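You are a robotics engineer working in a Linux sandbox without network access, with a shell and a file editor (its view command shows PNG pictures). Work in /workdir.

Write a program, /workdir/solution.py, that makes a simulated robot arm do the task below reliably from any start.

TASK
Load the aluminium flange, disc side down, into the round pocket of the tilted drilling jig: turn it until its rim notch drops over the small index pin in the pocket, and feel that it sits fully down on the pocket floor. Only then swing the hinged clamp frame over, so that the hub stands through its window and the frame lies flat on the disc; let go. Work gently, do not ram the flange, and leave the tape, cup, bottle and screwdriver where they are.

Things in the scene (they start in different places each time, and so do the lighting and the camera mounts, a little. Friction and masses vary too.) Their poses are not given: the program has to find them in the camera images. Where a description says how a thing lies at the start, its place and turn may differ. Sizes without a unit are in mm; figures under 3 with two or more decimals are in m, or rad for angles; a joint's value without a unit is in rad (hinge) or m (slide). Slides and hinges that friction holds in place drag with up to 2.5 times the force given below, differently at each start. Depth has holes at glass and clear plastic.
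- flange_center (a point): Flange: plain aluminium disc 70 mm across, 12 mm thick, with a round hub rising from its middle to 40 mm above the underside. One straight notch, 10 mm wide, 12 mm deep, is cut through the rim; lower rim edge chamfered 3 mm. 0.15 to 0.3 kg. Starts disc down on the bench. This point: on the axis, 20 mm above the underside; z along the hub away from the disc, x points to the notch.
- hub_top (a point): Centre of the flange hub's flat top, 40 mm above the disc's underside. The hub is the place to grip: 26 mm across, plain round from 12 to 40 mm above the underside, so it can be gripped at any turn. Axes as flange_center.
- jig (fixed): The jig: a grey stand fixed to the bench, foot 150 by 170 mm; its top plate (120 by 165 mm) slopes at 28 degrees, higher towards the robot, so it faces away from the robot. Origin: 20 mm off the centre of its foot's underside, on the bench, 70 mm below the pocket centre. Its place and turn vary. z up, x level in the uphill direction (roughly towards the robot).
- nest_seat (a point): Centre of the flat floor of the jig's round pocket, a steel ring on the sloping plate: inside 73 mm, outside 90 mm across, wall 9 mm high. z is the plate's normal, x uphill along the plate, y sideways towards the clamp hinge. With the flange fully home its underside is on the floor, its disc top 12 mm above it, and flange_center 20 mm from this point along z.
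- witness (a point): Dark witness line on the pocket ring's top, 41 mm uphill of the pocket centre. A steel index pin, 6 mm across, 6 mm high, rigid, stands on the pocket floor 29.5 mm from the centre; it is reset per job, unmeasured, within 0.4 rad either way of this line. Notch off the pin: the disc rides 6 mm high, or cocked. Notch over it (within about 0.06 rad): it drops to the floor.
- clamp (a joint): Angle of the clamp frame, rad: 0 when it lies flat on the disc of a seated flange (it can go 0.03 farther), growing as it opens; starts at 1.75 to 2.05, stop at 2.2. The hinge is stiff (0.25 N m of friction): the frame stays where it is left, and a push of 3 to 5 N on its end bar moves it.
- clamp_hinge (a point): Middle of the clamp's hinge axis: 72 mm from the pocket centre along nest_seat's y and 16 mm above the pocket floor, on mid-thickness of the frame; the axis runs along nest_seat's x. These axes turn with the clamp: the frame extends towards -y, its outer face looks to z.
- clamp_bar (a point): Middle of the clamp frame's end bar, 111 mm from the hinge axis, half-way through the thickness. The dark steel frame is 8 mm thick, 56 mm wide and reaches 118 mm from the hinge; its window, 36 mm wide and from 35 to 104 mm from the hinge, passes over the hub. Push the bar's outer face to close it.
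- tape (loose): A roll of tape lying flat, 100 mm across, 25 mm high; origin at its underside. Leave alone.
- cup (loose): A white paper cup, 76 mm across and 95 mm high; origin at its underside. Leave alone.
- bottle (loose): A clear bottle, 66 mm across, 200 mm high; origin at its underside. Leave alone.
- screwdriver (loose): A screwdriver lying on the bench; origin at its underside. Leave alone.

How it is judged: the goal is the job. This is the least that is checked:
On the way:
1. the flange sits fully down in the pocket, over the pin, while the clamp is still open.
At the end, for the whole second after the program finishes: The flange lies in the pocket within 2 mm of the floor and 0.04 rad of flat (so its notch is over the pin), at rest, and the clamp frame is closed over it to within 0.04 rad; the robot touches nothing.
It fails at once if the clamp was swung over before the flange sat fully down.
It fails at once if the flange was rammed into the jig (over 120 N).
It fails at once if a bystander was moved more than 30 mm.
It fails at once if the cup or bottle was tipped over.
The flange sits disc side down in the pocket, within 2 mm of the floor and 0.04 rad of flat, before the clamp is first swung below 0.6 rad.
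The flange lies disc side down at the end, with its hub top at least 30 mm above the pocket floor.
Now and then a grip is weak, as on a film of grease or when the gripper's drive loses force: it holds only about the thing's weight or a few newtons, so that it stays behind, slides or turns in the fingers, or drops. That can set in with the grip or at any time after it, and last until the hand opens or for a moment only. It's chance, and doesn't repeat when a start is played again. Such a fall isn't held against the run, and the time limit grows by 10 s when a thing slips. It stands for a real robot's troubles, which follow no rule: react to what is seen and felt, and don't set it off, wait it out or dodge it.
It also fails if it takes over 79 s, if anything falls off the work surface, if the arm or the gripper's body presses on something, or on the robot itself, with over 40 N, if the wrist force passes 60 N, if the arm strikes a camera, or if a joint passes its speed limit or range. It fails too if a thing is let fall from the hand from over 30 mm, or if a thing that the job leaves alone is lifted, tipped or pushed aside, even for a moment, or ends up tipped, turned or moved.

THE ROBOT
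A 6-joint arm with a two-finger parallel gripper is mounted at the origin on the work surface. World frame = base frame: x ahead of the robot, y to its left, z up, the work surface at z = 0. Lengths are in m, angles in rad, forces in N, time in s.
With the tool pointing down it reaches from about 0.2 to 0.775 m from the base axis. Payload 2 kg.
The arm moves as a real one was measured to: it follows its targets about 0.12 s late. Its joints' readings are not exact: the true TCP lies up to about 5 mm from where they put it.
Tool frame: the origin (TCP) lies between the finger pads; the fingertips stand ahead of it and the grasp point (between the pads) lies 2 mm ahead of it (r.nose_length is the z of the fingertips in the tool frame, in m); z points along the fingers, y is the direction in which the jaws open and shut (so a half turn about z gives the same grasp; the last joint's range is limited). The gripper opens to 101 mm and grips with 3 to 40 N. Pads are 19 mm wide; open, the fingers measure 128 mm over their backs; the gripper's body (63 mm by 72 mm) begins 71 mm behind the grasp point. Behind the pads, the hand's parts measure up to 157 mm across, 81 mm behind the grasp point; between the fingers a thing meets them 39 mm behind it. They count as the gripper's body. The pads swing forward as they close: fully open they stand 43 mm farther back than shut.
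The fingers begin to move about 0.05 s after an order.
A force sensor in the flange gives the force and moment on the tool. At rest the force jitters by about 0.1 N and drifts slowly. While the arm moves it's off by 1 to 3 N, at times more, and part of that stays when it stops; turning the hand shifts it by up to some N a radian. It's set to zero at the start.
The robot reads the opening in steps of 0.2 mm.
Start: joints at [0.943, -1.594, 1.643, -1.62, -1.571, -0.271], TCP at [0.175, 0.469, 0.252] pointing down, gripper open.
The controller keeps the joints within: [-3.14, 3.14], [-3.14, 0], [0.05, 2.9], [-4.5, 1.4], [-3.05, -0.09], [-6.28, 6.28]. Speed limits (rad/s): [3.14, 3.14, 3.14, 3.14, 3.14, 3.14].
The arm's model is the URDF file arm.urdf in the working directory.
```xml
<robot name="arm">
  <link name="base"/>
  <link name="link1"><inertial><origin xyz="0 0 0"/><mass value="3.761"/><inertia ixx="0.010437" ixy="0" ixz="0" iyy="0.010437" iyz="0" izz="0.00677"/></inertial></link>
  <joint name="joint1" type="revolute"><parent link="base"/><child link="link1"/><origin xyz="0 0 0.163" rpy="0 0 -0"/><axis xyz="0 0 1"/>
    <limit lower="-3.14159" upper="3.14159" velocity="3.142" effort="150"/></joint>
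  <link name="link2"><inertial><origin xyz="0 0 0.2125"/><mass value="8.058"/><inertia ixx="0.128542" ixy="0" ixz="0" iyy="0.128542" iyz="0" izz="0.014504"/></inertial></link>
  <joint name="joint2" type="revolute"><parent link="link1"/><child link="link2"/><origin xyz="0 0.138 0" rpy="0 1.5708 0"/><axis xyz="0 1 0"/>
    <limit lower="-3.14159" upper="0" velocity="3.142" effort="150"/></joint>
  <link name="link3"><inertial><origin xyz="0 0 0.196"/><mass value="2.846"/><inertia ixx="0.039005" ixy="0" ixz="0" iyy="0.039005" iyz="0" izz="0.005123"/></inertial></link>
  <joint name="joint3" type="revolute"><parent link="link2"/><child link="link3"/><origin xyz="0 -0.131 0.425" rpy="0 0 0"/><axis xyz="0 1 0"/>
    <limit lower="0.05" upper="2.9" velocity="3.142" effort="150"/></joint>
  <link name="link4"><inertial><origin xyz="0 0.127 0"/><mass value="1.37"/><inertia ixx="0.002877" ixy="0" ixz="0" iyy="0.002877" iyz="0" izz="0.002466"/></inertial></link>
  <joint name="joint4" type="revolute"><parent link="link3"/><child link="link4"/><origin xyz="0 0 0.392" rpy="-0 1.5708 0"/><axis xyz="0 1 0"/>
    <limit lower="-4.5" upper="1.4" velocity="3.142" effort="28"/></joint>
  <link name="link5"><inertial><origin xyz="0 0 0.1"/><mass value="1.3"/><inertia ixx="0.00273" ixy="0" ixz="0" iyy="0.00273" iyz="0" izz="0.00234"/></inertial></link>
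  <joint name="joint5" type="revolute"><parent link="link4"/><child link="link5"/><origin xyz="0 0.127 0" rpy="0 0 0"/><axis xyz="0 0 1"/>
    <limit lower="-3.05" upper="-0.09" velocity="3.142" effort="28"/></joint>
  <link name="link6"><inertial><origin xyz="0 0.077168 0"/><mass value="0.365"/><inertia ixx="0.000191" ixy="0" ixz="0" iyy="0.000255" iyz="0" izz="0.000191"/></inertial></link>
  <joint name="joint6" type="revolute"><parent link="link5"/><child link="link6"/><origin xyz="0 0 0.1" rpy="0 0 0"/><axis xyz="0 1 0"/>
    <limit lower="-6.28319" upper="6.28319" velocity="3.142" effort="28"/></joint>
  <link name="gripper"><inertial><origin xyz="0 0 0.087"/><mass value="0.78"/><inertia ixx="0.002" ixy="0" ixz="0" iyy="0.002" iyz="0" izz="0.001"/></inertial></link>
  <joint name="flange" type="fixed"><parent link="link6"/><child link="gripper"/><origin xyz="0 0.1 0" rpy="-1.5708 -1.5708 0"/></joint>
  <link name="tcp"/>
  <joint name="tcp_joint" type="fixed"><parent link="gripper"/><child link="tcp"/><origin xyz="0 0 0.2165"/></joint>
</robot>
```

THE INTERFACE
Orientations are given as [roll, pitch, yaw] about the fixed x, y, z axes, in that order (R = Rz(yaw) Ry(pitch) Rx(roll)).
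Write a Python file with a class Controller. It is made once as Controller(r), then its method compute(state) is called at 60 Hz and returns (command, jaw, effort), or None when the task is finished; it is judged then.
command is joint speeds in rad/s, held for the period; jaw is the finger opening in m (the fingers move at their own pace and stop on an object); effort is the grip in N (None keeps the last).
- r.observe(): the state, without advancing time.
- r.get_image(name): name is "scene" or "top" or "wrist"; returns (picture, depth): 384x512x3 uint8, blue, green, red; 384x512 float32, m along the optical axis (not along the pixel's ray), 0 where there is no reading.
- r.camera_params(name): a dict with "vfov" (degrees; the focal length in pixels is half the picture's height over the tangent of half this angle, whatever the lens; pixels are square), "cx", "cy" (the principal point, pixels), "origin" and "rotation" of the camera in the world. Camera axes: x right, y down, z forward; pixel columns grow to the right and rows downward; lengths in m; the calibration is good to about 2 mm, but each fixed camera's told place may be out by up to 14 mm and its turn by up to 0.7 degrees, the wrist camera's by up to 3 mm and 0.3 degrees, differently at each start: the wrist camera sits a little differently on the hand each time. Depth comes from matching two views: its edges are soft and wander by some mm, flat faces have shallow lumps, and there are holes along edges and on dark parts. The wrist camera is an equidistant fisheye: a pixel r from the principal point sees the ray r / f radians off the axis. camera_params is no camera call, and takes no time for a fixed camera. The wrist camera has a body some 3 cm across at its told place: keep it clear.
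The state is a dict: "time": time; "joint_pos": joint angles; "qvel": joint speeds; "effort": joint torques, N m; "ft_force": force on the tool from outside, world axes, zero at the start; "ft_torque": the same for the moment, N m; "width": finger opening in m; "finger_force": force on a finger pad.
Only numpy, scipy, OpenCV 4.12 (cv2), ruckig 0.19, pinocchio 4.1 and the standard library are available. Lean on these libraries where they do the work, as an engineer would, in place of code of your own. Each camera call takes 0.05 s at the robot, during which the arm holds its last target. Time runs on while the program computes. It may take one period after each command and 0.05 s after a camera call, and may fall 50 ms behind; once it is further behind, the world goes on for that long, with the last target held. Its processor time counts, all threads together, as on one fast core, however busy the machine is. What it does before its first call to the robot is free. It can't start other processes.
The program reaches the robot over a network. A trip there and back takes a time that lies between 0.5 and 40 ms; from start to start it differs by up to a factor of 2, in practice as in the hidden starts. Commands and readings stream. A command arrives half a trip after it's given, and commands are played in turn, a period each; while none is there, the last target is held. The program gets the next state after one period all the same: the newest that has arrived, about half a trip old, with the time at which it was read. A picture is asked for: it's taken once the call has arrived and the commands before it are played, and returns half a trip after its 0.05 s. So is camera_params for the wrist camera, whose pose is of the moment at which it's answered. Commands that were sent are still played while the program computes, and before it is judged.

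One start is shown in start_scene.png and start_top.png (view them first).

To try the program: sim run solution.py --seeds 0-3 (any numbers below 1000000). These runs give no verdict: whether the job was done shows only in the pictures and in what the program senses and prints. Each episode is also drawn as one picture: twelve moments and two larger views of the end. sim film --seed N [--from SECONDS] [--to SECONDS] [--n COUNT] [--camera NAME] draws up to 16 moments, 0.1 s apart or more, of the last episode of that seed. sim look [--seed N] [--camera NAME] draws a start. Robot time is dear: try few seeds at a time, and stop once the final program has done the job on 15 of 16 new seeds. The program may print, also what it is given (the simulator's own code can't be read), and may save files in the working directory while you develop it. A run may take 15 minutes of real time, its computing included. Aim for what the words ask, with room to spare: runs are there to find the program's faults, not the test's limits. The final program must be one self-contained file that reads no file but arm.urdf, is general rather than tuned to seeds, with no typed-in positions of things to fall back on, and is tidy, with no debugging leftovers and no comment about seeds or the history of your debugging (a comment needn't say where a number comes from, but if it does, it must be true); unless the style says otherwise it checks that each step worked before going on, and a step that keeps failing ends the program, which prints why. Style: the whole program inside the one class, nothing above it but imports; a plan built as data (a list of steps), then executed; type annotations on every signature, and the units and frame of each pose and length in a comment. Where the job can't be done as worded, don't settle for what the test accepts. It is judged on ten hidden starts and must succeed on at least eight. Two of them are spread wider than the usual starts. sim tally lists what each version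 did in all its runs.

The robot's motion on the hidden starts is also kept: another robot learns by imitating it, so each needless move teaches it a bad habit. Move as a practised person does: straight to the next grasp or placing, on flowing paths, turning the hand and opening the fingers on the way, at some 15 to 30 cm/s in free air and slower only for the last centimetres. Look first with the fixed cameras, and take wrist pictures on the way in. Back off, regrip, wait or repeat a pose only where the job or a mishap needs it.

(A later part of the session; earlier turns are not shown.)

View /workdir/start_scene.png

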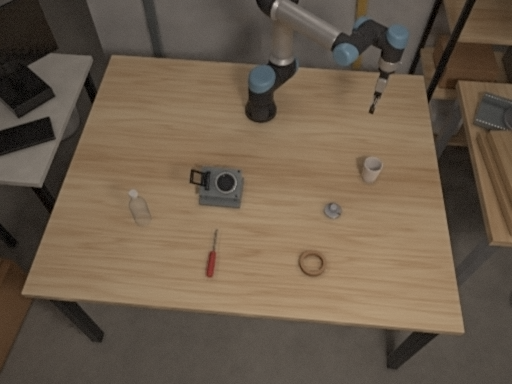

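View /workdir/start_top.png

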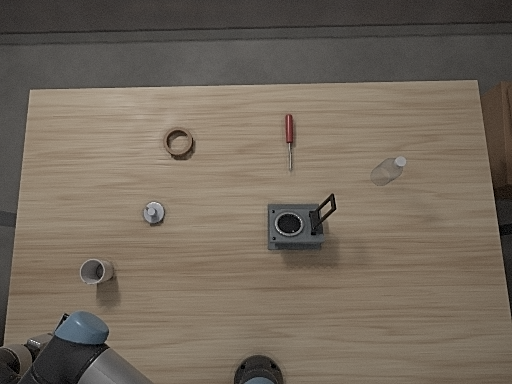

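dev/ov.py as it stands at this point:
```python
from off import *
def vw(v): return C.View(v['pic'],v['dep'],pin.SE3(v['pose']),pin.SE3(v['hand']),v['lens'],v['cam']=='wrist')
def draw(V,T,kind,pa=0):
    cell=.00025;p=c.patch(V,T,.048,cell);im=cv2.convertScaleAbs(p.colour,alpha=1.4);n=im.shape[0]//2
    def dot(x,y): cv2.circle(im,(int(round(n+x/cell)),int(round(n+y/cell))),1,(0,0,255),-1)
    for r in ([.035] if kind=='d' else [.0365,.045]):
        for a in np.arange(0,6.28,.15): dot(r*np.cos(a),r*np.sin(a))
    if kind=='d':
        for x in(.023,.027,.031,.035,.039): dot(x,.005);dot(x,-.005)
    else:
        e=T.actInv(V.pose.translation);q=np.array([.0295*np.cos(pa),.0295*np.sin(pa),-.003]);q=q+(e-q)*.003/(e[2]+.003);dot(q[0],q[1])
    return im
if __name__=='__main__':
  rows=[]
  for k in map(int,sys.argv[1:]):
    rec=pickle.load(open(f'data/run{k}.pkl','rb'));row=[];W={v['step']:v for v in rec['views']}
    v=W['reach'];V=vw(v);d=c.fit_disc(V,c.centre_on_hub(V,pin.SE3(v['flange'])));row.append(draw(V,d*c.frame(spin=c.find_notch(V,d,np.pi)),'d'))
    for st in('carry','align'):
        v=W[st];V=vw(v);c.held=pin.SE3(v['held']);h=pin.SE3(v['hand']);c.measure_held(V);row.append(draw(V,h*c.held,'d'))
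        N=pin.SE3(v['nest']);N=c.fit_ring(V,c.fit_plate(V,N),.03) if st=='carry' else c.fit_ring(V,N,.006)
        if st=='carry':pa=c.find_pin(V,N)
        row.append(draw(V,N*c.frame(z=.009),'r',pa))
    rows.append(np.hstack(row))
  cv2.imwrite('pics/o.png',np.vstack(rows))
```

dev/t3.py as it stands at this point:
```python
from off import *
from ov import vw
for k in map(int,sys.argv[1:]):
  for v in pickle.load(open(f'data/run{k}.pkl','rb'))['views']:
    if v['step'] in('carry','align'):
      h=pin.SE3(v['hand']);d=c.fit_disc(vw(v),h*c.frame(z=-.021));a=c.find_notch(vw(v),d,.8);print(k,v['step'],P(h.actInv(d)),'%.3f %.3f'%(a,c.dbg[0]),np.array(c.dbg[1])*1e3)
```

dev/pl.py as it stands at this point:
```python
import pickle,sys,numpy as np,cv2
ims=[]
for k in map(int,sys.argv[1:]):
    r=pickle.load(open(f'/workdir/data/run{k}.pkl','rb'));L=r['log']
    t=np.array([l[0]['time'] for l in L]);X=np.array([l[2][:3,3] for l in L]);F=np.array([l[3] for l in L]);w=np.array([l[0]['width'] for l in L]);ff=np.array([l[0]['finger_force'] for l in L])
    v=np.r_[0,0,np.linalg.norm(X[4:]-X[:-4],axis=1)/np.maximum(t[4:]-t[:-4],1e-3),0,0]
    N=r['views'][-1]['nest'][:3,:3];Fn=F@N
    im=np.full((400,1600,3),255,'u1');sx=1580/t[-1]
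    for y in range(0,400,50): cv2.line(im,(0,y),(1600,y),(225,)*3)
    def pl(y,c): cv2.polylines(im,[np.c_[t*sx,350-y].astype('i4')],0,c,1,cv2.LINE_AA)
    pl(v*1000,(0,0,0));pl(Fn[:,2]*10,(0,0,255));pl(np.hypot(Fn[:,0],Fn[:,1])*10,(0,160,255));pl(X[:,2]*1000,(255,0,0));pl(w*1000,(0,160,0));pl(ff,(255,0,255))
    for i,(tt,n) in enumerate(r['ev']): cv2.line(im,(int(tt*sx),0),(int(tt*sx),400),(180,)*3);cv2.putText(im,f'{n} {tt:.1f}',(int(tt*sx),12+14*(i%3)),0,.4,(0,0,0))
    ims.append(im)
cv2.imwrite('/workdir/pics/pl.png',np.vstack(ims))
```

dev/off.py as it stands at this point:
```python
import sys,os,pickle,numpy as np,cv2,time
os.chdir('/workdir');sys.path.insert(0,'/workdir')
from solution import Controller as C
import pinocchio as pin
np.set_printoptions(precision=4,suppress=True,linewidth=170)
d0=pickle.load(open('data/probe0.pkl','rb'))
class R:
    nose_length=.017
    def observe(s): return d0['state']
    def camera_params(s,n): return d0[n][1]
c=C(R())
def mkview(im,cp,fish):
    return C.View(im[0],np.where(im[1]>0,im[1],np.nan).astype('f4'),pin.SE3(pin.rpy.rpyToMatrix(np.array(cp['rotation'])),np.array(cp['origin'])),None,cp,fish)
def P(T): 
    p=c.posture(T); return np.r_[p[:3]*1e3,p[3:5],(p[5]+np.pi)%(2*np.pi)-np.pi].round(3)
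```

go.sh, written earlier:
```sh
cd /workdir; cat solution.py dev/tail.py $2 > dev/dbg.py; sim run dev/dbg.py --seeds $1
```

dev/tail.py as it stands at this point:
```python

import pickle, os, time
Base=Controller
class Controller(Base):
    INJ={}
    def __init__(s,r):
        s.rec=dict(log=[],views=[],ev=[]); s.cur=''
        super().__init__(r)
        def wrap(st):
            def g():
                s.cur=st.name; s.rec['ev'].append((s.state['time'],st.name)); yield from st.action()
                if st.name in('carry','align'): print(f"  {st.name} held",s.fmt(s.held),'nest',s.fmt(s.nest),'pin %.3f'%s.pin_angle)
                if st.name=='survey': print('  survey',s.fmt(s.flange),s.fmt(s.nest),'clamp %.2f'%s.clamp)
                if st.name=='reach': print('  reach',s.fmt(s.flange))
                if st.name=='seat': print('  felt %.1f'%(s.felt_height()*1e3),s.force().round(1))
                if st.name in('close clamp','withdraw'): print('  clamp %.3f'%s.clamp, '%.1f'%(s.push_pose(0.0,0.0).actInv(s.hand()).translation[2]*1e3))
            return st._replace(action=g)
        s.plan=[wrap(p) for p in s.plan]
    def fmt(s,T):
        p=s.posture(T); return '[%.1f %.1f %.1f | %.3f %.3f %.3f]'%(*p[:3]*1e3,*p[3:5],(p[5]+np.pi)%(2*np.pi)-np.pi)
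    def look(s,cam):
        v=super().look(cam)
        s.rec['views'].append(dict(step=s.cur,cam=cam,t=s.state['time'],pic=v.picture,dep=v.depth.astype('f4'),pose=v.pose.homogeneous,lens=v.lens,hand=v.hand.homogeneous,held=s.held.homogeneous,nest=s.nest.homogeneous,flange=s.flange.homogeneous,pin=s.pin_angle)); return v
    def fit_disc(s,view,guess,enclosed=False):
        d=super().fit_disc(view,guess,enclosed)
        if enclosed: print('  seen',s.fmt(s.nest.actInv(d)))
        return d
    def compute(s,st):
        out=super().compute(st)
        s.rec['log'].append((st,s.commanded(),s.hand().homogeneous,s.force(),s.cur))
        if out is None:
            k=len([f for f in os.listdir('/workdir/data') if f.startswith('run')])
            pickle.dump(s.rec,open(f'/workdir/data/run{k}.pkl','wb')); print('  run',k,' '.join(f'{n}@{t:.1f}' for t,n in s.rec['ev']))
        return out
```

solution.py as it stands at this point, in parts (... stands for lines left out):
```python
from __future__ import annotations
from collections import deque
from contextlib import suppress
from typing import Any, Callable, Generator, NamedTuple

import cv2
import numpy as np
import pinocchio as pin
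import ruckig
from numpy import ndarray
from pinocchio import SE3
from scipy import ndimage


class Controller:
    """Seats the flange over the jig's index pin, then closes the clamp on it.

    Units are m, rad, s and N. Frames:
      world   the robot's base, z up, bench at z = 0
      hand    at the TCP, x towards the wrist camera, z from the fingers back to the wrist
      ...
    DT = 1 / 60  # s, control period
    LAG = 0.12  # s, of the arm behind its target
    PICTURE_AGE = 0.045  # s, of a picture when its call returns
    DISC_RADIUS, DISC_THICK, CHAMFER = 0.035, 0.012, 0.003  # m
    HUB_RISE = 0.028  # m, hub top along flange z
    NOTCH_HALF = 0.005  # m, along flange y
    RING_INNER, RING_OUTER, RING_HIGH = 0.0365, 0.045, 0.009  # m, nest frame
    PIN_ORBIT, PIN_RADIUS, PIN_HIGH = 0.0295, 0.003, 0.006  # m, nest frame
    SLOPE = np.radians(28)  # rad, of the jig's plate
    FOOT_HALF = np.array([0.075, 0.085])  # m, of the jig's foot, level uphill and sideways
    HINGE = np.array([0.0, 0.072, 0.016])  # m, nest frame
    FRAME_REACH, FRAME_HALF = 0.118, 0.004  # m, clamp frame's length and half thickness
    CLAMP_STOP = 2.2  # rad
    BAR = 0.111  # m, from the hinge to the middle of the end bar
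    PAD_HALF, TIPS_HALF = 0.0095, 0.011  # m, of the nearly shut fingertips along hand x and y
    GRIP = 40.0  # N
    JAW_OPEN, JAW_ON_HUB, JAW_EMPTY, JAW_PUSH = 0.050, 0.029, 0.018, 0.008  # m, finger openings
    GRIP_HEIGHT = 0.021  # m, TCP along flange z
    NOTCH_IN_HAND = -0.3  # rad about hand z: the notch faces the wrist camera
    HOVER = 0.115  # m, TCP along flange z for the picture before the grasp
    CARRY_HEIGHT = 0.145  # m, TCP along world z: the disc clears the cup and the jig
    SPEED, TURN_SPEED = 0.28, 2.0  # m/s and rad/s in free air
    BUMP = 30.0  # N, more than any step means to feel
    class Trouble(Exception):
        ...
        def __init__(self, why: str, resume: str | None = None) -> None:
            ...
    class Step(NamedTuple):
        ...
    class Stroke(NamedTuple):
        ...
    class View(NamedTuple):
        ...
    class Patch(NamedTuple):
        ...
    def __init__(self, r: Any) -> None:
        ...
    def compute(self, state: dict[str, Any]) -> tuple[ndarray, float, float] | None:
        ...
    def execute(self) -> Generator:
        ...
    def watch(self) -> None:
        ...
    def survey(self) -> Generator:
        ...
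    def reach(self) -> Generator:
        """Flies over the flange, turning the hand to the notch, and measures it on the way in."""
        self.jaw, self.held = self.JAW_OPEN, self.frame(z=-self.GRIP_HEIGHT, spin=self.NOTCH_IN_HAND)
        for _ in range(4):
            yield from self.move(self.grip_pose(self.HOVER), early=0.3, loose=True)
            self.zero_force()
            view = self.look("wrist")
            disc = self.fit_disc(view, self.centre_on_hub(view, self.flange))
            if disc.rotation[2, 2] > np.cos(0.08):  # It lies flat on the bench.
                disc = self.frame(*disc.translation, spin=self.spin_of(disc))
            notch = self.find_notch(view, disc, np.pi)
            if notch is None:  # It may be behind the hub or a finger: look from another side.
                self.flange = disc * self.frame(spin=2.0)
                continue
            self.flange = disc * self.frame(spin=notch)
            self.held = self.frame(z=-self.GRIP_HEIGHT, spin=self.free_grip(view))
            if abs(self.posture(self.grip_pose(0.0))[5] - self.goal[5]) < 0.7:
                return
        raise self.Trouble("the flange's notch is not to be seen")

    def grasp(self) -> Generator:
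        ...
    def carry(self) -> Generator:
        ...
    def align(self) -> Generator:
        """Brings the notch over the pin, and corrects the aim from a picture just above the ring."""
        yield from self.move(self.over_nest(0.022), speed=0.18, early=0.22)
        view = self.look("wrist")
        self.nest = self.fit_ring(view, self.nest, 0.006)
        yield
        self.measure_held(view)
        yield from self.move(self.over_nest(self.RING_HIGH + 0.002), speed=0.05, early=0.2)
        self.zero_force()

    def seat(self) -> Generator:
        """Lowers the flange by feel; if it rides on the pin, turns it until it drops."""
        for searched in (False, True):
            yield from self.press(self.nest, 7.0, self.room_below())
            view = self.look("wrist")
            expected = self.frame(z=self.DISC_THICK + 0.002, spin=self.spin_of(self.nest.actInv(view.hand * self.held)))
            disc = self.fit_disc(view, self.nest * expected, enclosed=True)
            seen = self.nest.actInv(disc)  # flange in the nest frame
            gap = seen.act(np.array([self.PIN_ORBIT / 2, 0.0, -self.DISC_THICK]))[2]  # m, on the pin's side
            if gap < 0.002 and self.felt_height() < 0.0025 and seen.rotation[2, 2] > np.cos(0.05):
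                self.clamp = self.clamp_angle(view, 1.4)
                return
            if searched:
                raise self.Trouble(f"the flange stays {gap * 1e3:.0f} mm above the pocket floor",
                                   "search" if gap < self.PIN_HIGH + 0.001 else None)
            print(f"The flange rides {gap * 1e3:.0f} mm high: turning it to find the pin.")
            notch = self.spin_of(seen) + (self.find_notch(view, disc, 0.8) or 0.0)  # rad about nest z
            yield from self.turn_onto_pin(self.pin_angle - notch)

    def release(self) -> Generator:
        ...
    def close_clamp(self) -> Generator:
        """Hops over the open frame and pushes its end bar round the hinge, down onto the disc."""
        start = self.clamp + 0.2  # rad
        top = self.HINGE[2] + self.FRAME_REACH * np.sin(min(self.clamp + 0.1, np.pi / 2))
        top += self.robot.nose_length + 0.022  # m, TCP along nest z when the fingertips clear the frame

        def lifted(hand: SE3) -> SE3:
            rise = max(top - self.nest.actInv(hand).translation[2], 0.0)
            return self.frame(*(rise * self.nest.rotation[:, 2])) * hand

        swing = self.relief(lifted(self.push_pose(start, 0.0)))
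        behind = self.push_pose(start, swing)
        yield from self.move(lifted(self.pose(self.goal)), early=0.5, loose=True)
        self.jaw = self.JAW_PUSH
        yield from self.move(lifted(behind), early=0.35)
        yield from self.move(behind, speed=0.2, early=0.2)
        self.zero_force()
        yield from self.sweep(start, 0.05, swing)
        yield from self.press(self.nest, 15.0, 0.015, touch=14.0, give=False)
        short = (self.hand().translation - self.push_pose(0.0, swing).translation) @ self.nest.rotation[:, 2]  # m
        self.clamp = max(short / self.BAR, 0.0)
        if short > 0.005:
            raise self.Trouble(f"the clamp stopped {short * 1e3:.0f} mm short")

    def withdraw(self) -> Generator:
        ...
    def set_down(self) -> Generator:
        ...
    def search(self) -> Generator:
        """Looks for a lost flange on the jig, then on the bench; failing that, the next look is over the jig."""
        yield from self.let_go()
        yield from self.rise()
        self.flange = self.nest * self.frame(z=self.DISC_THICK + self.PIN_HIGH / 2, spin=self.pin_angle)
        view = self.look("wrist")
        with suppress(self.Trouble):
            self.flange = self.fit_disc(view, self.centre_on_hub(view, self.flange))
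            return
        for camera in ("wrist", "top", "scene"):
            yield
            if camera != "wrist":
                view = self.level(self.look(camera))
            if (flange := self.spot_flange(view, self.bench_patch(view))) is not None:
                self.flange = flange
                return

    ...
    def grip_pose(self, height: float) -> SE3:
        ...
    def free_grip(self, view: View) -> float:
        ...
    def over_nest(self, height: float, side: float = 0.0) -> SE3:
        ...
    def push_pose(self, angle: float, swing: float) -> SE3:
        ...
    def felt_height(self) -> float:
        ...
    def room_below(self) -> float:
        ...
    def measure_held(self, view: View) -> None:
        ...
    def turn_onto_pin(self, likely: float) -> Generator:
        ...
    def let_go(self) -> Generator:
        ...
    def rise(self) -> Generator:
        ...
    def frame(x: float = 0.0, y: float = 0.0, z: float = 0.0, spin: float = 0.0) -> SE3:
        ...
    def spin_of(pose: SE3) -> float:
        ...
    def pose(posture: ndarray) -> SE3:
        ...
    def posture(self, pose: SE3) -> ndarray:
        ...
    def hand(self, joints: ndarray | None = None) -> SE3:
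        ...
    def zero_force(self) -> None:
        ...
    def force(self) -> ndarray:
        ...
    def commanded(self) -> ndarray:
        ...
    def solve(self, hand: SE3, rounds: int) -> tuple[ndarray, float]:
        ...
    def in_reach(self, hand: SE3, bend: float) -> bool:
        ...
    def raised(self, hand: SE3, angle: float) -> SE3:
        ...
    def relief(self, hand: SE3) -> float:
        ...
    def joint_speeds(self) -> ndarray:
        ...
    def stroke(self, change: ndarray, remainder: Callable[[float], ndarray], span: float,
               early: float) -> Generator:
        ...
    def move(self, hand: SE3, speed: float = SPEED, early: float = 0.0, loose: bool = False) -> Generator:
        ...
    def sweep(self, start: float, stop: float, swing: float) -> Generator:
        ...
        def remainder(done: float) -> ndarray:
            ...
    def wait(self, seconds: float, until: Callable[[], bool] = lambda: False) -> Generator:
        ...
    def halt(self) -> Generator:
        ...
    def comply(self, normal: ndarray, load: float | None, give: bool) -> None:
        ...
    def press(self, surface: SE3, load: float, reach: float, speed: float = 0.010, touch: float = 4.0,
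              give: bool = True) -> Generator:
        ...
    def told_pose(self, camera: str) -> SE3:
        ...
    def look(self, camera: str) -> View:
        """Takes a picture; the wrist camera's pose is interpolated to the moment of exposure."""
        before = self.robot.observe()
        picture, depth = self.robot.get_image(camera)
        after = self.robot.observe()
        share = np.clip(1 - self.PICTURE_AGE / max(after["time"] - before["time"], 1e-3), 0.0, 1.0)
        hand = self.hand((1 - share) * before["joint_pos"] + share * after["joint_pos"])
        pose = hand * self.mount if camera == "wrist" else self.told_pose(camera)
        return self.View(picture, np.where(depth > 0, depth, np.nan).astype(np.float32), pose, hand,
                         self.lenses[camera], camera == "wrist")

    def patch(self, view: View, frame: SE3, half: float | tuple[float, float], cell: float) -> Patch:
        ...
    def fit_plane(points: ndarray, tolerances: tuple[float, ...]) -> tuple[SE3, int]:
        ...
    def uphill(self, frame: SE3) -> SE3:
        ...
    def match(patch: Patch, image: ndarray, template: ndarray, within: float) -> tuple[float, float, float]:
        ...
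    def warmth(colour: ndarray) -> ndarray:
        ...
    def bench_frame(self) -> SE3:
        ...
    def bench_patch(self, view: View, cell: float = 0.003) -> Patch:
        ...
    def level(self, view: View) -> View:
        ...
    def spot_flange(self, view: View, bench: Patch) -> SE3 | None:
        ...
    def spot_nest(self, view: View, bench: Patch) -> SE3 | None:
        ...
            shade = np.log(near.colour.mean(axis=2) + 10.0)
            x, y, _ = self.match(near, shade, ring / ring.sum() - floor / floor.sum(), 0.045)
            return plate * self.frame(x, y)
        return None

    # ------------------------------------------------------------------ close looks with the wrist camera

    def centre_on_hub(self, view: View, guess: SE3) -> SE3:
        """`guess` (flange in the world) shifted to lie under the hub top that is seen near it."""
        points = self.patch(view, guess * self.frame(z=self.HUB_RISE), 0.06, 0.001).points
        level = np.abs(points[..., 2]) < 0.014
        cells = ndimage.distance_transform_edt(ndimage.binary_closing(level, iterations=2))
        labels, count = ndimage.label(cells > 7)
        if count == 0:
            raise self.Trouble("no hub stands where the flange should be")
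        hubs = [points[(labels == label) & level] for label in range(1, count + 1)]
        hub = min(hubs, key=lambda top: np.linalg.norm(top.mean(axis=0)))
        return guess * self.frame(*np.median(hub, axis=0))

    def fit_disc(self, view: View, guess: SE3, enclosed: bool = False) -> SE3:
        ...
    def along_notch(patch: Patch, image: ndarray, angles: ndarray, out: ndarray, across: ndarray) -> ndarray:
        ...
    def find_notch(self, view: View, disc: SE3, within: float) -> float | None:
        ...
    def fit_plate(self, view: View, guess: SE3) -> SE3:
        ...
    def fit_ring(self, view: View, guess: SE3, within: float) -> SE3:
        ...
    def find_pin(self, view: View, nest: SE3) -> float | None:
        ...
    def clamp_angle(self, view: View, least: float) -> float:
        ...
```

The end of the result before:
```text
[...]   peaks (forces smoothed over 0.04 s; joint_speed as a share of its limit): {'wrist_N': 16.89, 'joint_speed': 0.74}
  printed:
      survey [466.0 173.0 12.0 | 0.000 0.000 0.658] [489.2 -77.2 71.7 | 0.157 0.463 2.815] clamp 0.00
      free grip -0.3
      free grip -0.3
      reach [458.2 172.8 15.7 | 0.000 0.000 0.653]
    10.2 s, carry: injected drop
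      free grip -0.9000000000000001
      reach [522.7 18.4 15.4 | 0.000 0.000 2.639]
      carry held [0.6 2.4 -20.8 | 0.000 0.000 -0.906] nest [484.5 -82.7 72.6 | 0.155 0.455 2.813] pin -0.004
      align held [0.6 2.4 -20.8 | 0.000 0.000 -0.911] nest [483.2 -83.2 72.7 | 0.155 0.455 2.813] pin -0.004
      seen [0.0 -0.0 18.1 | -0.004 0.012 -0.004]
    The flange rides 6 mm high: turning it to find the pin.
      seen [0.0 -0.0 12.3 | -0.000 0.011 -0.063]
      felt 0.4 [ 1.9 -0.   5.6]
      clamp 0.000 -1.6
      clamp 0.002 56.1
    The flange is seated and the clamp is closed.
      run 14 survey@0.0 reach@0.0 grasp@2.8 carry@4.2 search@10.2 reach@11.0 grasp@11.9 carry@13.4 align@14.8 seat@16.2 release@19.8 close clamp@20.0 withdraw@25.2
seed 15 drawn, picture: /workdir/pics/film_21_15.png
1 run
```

```bash
cd /workdir; sh dev/go.sh 12 dev/injB.py; cd dev; python3 ov.py 14 12; python3 t3.py 14 2>&1 | tail -1;  python3 pl.py 14 13 10
```

View /workdir/pics/o.png

View /workdir/pics/pl.png

```text
seed 12: ran (39.71 s, 0.09 s of it while the program computed)
  peaks (forces smoothed over 0.04 s; joint_speed as a share of its limit): {'wrist_N': 16.72, 'joint_speed': 0.76}
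  printed:
      survey [523.0 288.0 12.0 | 0.000 0.000 0.258] [594.5 -75.6 72.6 | 0.117 0.474 2.899] clamp 0.00
      reach [532.0 289.1 18.9 | 0.000 0.000 0.238]
      carry held [-0.6 -0.3 -21.8 | 0.000 0.000 -0.284] nest [603.6 -75.7 77.3 | 0.106 0.468 2.919] pin 0.645
      align held [-0.6 -0.3 -22.0 | 0.000 0.000 -0.254] nest [603.0 -77.9 76.6 | 0.106 0.468 2.919] pin 0.645
    8.6 s, seat: the flange slipped out of the fingers
      reach [614.6 -80.0 92.2 | 0.064 0.450 -2.721]
      carry held [0.3 -0.6 -22.4 | 0.000 0.000 -0.284] nest [603.9 -76.8 76.7 | 0.110 0.465 2.909] pin 0.344
      align held [-1.7 -0.5 -23.7 | 0.008 0.107 -0.298] nest [602.9 -77.6 76.8 | 0.110 0.465 2.909] pin 0.344
      seen [0.0 0.0 16.2 | -0.098 0.136 0.344]
    The flange rides 2 mm high: turning it to find the pin.
      seen [-0.0 -0.0 12.2 | -0.001 0.004 0.478]
    21.5 s, seat: the flange stays 0 mm above the pocket floor
      reach [614.0 -71.5 85.7 | 0.100 0.472 -2.834]
      carry held [8.1 -0.9 -22.6 | 0.000 0.000 -0.501] nest [603.3 -74.9 77.3 | 0.108 0.464 2.913] pin 0.342
      align held [8.8 -0.7 -22.6 | 0.000 0.000 -0.522] nest [603.3 -78.0 76.6 | 0.108 0.464 2.913] pin 0.342
      seen [-0.0 -0.0 12.1 | -0.008 0.002 0.342]
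      felt 0.0 [1.4 0.3 3.5]
      clamp 0.000 -1.3
      clamp 0.005 54.6
    The flange is seated and the clamp is closed.
      run 15 survey@0.0 reach@0.0 grasp@1.8 carry@3.2 align@5.4 seat@6.8 search@8.6 reach@9.6 grasp@9.8 carry@11.2 align@12.3 seat@13.7 search@21.5 reach@22.6 grasp@26.5 carry@27.9 align@29.0 seat@30.4 release@31.9 close clamp@32.1 withdraw@37.4
seed 12 drawn, picture: /workdir/pics/film_22_12.png
1 run
AttributeError: 'Controller' object has no attribute 'dbg'
```

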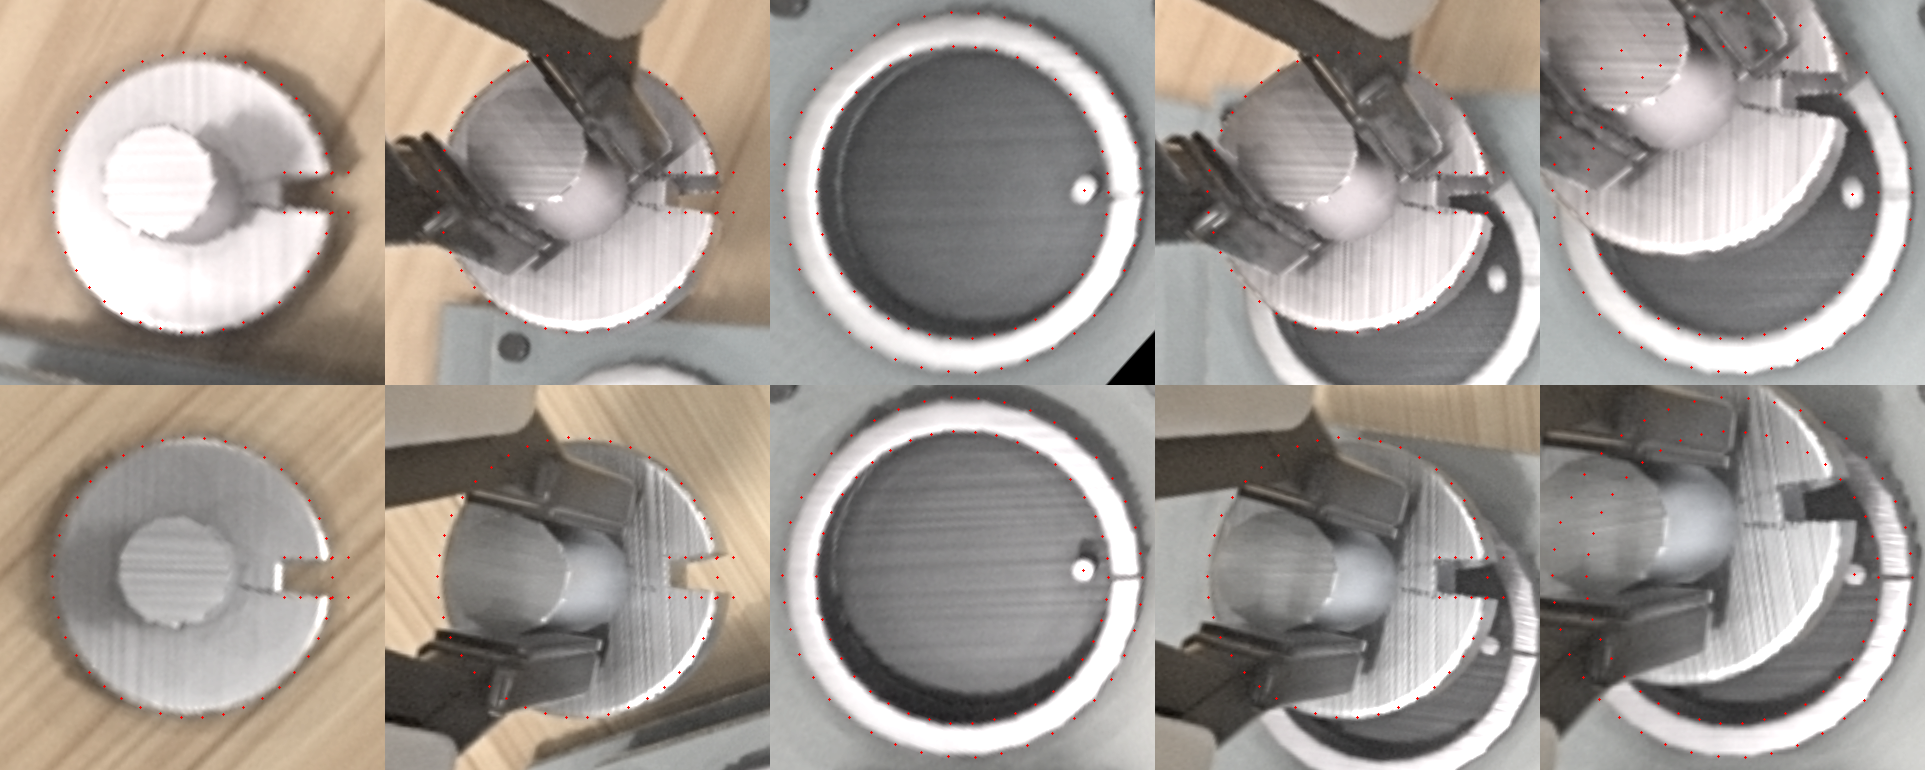

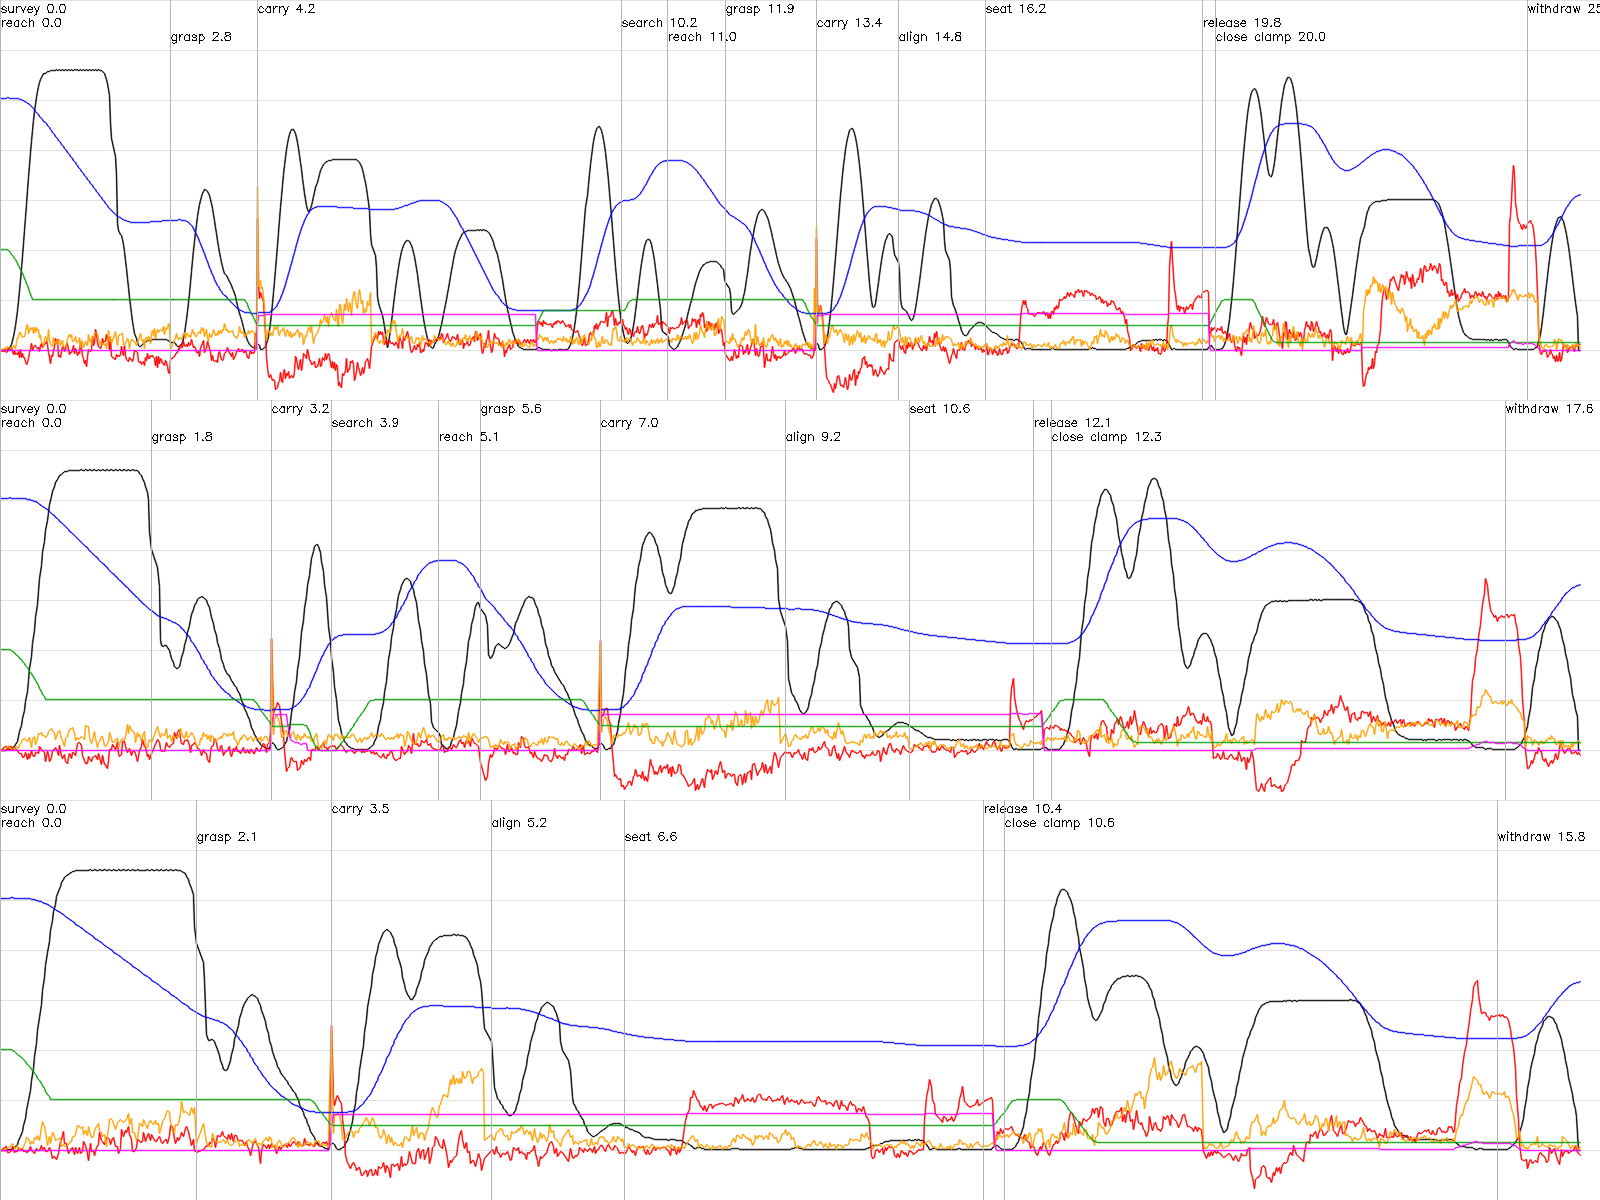

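```bash
cd /workdir; python3 - <<'E'
s=open('solution.py').read()
def rep(a,b,n=1):
    global s
    assert s.count(a)>=1,a
    s=s.replace(a,b)
def cut(a,b,new):
    global s
    i=s.index(a);j=s.index(b,i) if b else len(s);s=s[:i]+new+s[j:]
cut("        yield from self.move(self.over_nest(0.022)","    def seat(",'''        yield from self.move(self.over_nest(0.027), speed=0.18, early=0.38)
        yield from self.move(self.over_nest(0.014), speed=0.04, early=0.42)
        view = self.look("wrist")
        self.nest = self.fit_ring(view, self.nest, 0.007)
        yield
        self.measure_held(view)
        yield from self.move(self.over_nest(self.RING_HIGH + 0.002), speed=0.05, early=0.15)
        self.zero_force()

''')
cut("        share = np.clip(1 - self.PICTURE_AGE","        pose = hand * self.mount",'''        times = [before["time"], max(after["time"], before["time"] + self.PICTURE_AGE)]
        joints = CubicHermiteSpline(times, *([before[key], after[key]] for key in ("joint_pos", "qvel")))
        hand = self.hand(joints(times[1] - self.PICTURE_AGE))
''')
rep("from scipy import ndimage\n","from scipy import ndimage\nfrom scipy.interpolate import CubicHermiteSpline\n")
rep('''            disc = self.fit_disc(view, self.centre_on_hub(view, self.flange))
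            if disc.rotation[2, 2] > np.cos(0.08):  # It lies flat on the bench.
                disc = self.frame(*disc.translation, spin=self.spin_of(disc))
''','''            disc = self.fit_lying(view, self.flange)
''')
rep("self.flange = self.fit_disc(view, self.centre_on_hub(view, self.flange))","self.flange = self.fit_lying(view, self.flange)")
rep('''    def centre_on_hub(''','''    def fit_lying(self, view: View, guess: SE3) -> SE3:
        """The flange in the world as it lies near `guess`, whose turn it keeps."""
        on_jig = guess.translation[2] > 0.045  # There the ring hides the disc's outline.
        disc = self.fit_disc(view, self.centre_on_hub(view, guess), enclosed=on_jig)
        if on_jig:
            return self.centre_on_hub(view, disc)
        if disc.rotation[2, 2] > np.cos(0.08):
            return self.frame(*disc.translation, spin=self.spin_of(disc))
        return disc

    def centre_on_hub(''')
rep('''            if gap < 0.002 and self.felt_height() < 0.0025 and seen.rotation[2, 2] > np.cos(0.05):
''','''            felt_down = searched or self.felt_height() < 0.0025  # A search can shift the hub in the fingers.
            if felt_down and gap < 0.0015 and seen.rotation[2, 2] > np.cos(0.04):
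''')
rep("self.move(behind, speed=0.2, early=0.2)","self.move(behind, speed=0.2, early=0.3)")
open('solution.py','w').write(s)
t=open('dev/tail.py').read()
t=t.replace("        v=super().look(cam)\n","        t0=s.robot.observe()['time'];v=super().look(cam);s.rec.setdefault('trip',[]).append(round((s.robot.observe()['time']-t0)*1e3))\n").replace("print('  run',k,","print('  run',k,s.rec['trip'],")
open('dev/tail.py','w').write(t)
E
cd dev; cat > t9.py <<'E'
from off import *
from ov import *
R=pickle.load(open('data/run15.pkl','rb'));c.nest=pin.SE3(R['views'][-1]['nest'])
for v in R['views']:
    if v['step'] in('reach','search') and v['t']>5:
        try:
            d=c.fit_lying(vw(v),c.nest*c.frame(z=.015));print(v['step'],v['t'],P(c.nest.actInv(d)),c.find_notch(vw(v),d,np.pi))
        except c.Trouble as e: print(v['step'],e)
E
python3 t9.py; cd ..; sh dev/go.sh 16-23 | grep -v -e drawn -e survey\ 
```

```text
search 9.575 [-0.906  1.776 18.366  0.042  0.02  -0.   ] 0.6328901050308999
reach 9.7917 [-0.439  1.774 18.493  0.038  0.026 -0.   ] 0.6363383808929688
search 22.55 [ 0.715  0.678 12.157  0.002 -0.001  0.   ] 0.28254527744469266
reach 22.8583 [ 0.405  0.488 11.979  0.005  0.001 -0.   ] 0.28116596709986513
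reach 25.2917 [-7.478 -0.26  12.338 -0.002 -0.008 -0.   ] 0.22461424296193402
reach 26.4583 [-0.746  2.173 12.198 -0.001  0.004  0.   ] 0.22185562227227884
seed 16: ran (16.53 s)
  peaks (forces smoothed over 0.04 s; joint_speed as a share of its limit): {'wrist_N': 15.92, 'joint_speed': 0.7}
  printed:
      reach [584.2 233.3 16.5 | 0.000 0.000 -0.240]
      carry held [-1.1 -0.2 -21.5 | 0.000 0.000 -0.288] nest [626.1 50.3 74.3 | 0.056 0.477 3.024] pin -0.353
      align held [-0.6 -0.3 -21.2 | 0.000 0.000 -0.285] nest [626.5 49.6 74.0 | 0.056 0.477 3.024] pin -0.353
      seen [0.0 0.0 12.0 | 0.000 -0.013 -0.353]
      felt 0.1 [1.2 0.5 3.3]
      clamp 0.000 0.5
      clamp -0.000 56.4
    The flange is seated and the clamp is closed.
      run 16 [58, 50, 50, 58, 50, 50] survey@0.0 reach@0.0 grasp@2.0 carry@3.4 align@5.8 seat@7.3 release@8.8 close clamp@9.0 withdraw@14.3
seed 17: ran (17.01 s)
  peaks (forces smoothed over 0.04 s; joint_speed as a share of its limit): {'wrist_N': 15.63, 'joint_speed': 0.71}
  printed:
    2.0 s, reach: no hub stands where the flange should be
      reach [589.2 256.9 15.4 | 0.000 0.000 1.730]
      carry held [1.0 -0.3 -19.6 | 0.000 0.000 -0.269] nest [592.4 -60.5 75.8 | 0.046 0.479 3.047] pin 0.197
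      align held [1.0 -0.3 -19.6 | 0.000 0.000 -0.306] nest [592.4 -60.9 75.8 | 0.046 0.479 3.047] pin 0.197
      seen [0.0 0.0 12.1 | -0.003 0.002 0.197]
      felt 0.1 [1.8 0.3 3.5]
      clamp 0.000 0.4
      clamp 0.002 56.4
    The flange is seated and the clamp is closed.
      run 17 [58, 50, 50, 58, 50, 50, 58, 50] survey@0.0 reach@0.0 search@2.3 reach@3.1 grasp@3.6 carry@5.0 align@6.8 seat@8.3 release@9.8 close clamp@10.0 withdraw@14.8
seed 18: ran (16.42 s)
  peaks (forces smoothed over 0.04 s; joint_speed as a share of its limit): {'wrist_N': 16.63, 'joint_speed': 0.71}
  printed:
      reach [668.0 236.9 18.1 | 0.000 0.000 -0.669]
      carry held [-0.8 -0.8 -21.4 | 0.000 0.000 -0.283] nest [470.3 10.1 75.3 | 0.141 0.460 2.844] pin -0.032
      align held [-0.9 -1.3 -21.4 | 0.000 0.000 -0.279] nest [472.2 9.3 74.3 | 0.141 0.460 2.844] pin -0.032
      seen [0.0 -0.0 12.0 | -0.001 -0.004 -0.032]
      felt 0.1 [ 1.9 -0.6  3.6]
      clamp 0.000 -3.0
      clamp 0.001 54.7
    The flange is seated and the clamp is closed.
      run 18 [58, 50, 50, 50, 58, 50] survey@0.0 reach@0.0 grasp@2.3 carry@3.7 align@5.9 seat@7.5 release@9.0 close clamp@9.2 withdraw@14.2
seed 19: ran (15.62 s)
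  peaks (forces smoothed over 0.04 s; joint_speed as a share of its limit): {'wrist_N': 15.74, 'joint_speed': 0.71}
  printed:
      reach [392.8 203.5 14.4 | 0.000 0.000 -1.125]
      carry held [-0.8 0.8 -21.3 | 0.000 0.000 -0.256] nest [518.8 50.4 73.2 | 0.150 0.462 2.828] pin -0.157
      align held [-0.8 0.8 -21.2 | 0.000 0.000 -0.259] nest [518.9 50.4 72.3 | 0.150 0.462 2.828] pin -0.157
      seen [-0.0 0.0 12.5 | 0.003 0.005 -0.157]
      felt 0.5 [ 0.9 -0.9  3. ]
      clamp 0.000 -0.4
      clamp 0.005 57.2
    The flange is seated and the clamp is closed.
      run 19 [58, 50, 50, 58, 50, 50] survey@0.0 reach@0.0 grasp@1.6 carry@3.0 align@5.0 seat@6.7 release@8.1 close clamp@8.3 withdraw@13.4
seed 20: ran (15.66 s)
  peaks (forces smoothed over 0.04 s; joint_speed as a share of its limit): {'wrist_N': 17.29, 'joint_speed': 0.71}
  printed:
      reach [472.2 137.7 16.1 | 0.000 0.000 -1.162]
      carry held [-1.9 -1.0 -21.0 | 0.000 0.000 -0.236] nest [545.9 -7.3 75.3 | -0.006 0.479 -3.128] pin 0.159
      align held [-1.9 -1.0 -20.9 | 0.000 0.000 -0.252] nest [546.1 -7.3 75.0 | -0.006 0.479 -3.128] pin 0.159
      seen [-0.0 0.0 11.8 | 0.006 -0.010 0.159]
      felt 0.2 [ 1.9 -0.1  3.4]
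      clamp 0.000 -1.6
      clamp 0.000 55.8
    The flange is seated and the clamp is closed.
      run 20 [50, 58, 50, 50, 50, 50] survey@0.0 reach@0.0 grasp@1.9 carry@3.4 align@5.2 seat@6.8 release@8.2 close clamp@8.4 withdraw@13.4
seed 21: ran (15.88 s)
  peaks (forces smoothed over 0.04 s; joint_speed as a share of its limit): {'wrist_N': 15.93, 'joint_speed': 0.61}
  printed:
      reach [584.8 318.8 16.7 | 0.000 0.000 2.337]
      carry held [0.8 -0.8 -21.5 | 0.000 0.000 -0.301] nest [520.9 -107.5 74.3 | 0.141 0.462 2.846] pin 0.377
      align held [0.8 -0.8 -21.5 | 0.000 0.000 -0.315] nest [520.6 -108.5 74.4 | 0.141 0.462 2.846] pin 0.377
      seen [0.0 -0.0 11.9 | -0.001 -0.009 0.377]
      felt 0.1 [ 1.7 -0.3  3.8]
      clamp 0.000 -1.8
      clamp 0.003 55.8
    The flange is seated and the clamp is closed.
      run 23 [58, 50, 50, 50, 58, 50] survey@0.0 reach@0.0 grasp@1.9 carry@3.3 align@5.5 seat@7.0 release@8.5 close clamp@8.7 withdraw@13.7
seed 22: ran (15.37 s)
  peaks (forces smoothed over 0.04 s; joint_speed as a share of its limit): {'wrist_N': 16.86, 'joint_speed': 0.7}
  printed:
      reach [486.9 222.1 12.3 | 0.000 0.000 -1.048]
      carry held [-3.3 -0.5 -20.5 | 0.000 0.000 -0.310] nest [593.7 -39.1 71.5 | -0.051 0.481 -3.037] pin -0.361
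      align held [-2.8 -0.7 -20.3 | 0.000 0.000 -0.314] nest [593.7 -38.7 71.1 | -0.051 0.481 -3.037] pin -0.361
      seen [-0.0 0.0 12.5 | 0.003 0.010 -0.361]
      felt 0.5 [1.5 0.7 3.7]
      clamp 0.016 3.7
      clamp 0.001 59.6
    The flange is seated and the clamp is closed.
      run 21 [50, 58, 50, 50, 50, 50] survey@0.0 reach@0.0 grasp@1.8 carry@3.2 align@5.1 seat@6.6 release@8.0 close clamp@8.3 withdraw@13.2
seed 23: ran (16.14 s)
  peaks (forces smoothed over 0.04 s; joint_speed as a share of its limit): {'wrist_N': 17.42, 'joint_speed': 0.7}
  printed:
      reach [642.4 329.9 17.2 | 0.000 0.000 -1.747]
      carry held [-1.9 -1.0 -20.3 | 0.000 0.000 -0.257] nest [540.3 -95.4 75.0 | 0.133 0.462 2.861] pin 0.182
      align held [-1.4 -1.1 -20.4 | 0.000 0.000 -0.270] nest [541.3 -94.4 74.9 | 0.133 0.462 2.861] pin 0.182
      seen [0.0 0.0 12.5 | -0.004 0.016 0.182]
      felt 0.2 [ 1.9 -0.1  3.8]
      clamp 0.000 -2.9
      clamp -0.001 54.6
    The flange is seated and the clamp is closed.
      run 22 [50, 58, 50, 50, 50, 50] survey@0.0 reach@0.0 grasp@2.1 carry@3.5 align@5.7 seat@7.2 release@8.6 close clamp@8.8 withdraw@13.9
8 run
```

```bash
cd /workdir/dev; cat > t10.py <<'E'
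from off import *
from ov import *
I=[]
R=pickle.load(open('data/run17.pkl','rb'));I+=[v['pic'] for v in R['views'][:4]];print([P(pin.SE3(v['flange'])) for v in R['views'][:5]])
R=pickle.load(open('data/run15.pkl','rb'));I+=[v['pic'] for v in R['views'] if v['step']=='reach'][-2:]
for k in (16,18,19,20,21,22):I.append(pickle.load(open(f'data/run{k}.pkl','rb'))['views'][1]['pic'])
cv2.imwrite('pics/o.png',np.vstack([np.hstack(I[i:i+4]) for i in (0,4,8)]))
E
python3 t10.py
```

View /workdir/pics/o.png

```text
[array([0., 0., 0., 0., 0., 0.]), array([578.   , 262.   ,  12.   ,   0.   ,   0.   ,   1.658]), array([588.939, -51.255,  87.152,   0.047,   0.486,   3.045]), array([589.   , 256.   ,  12.   ,   0.   ,   0.   ,   1.708]), array([589.168, 256.902,  15.374,   0.   ,   0.   ,   1.73 ])]
```

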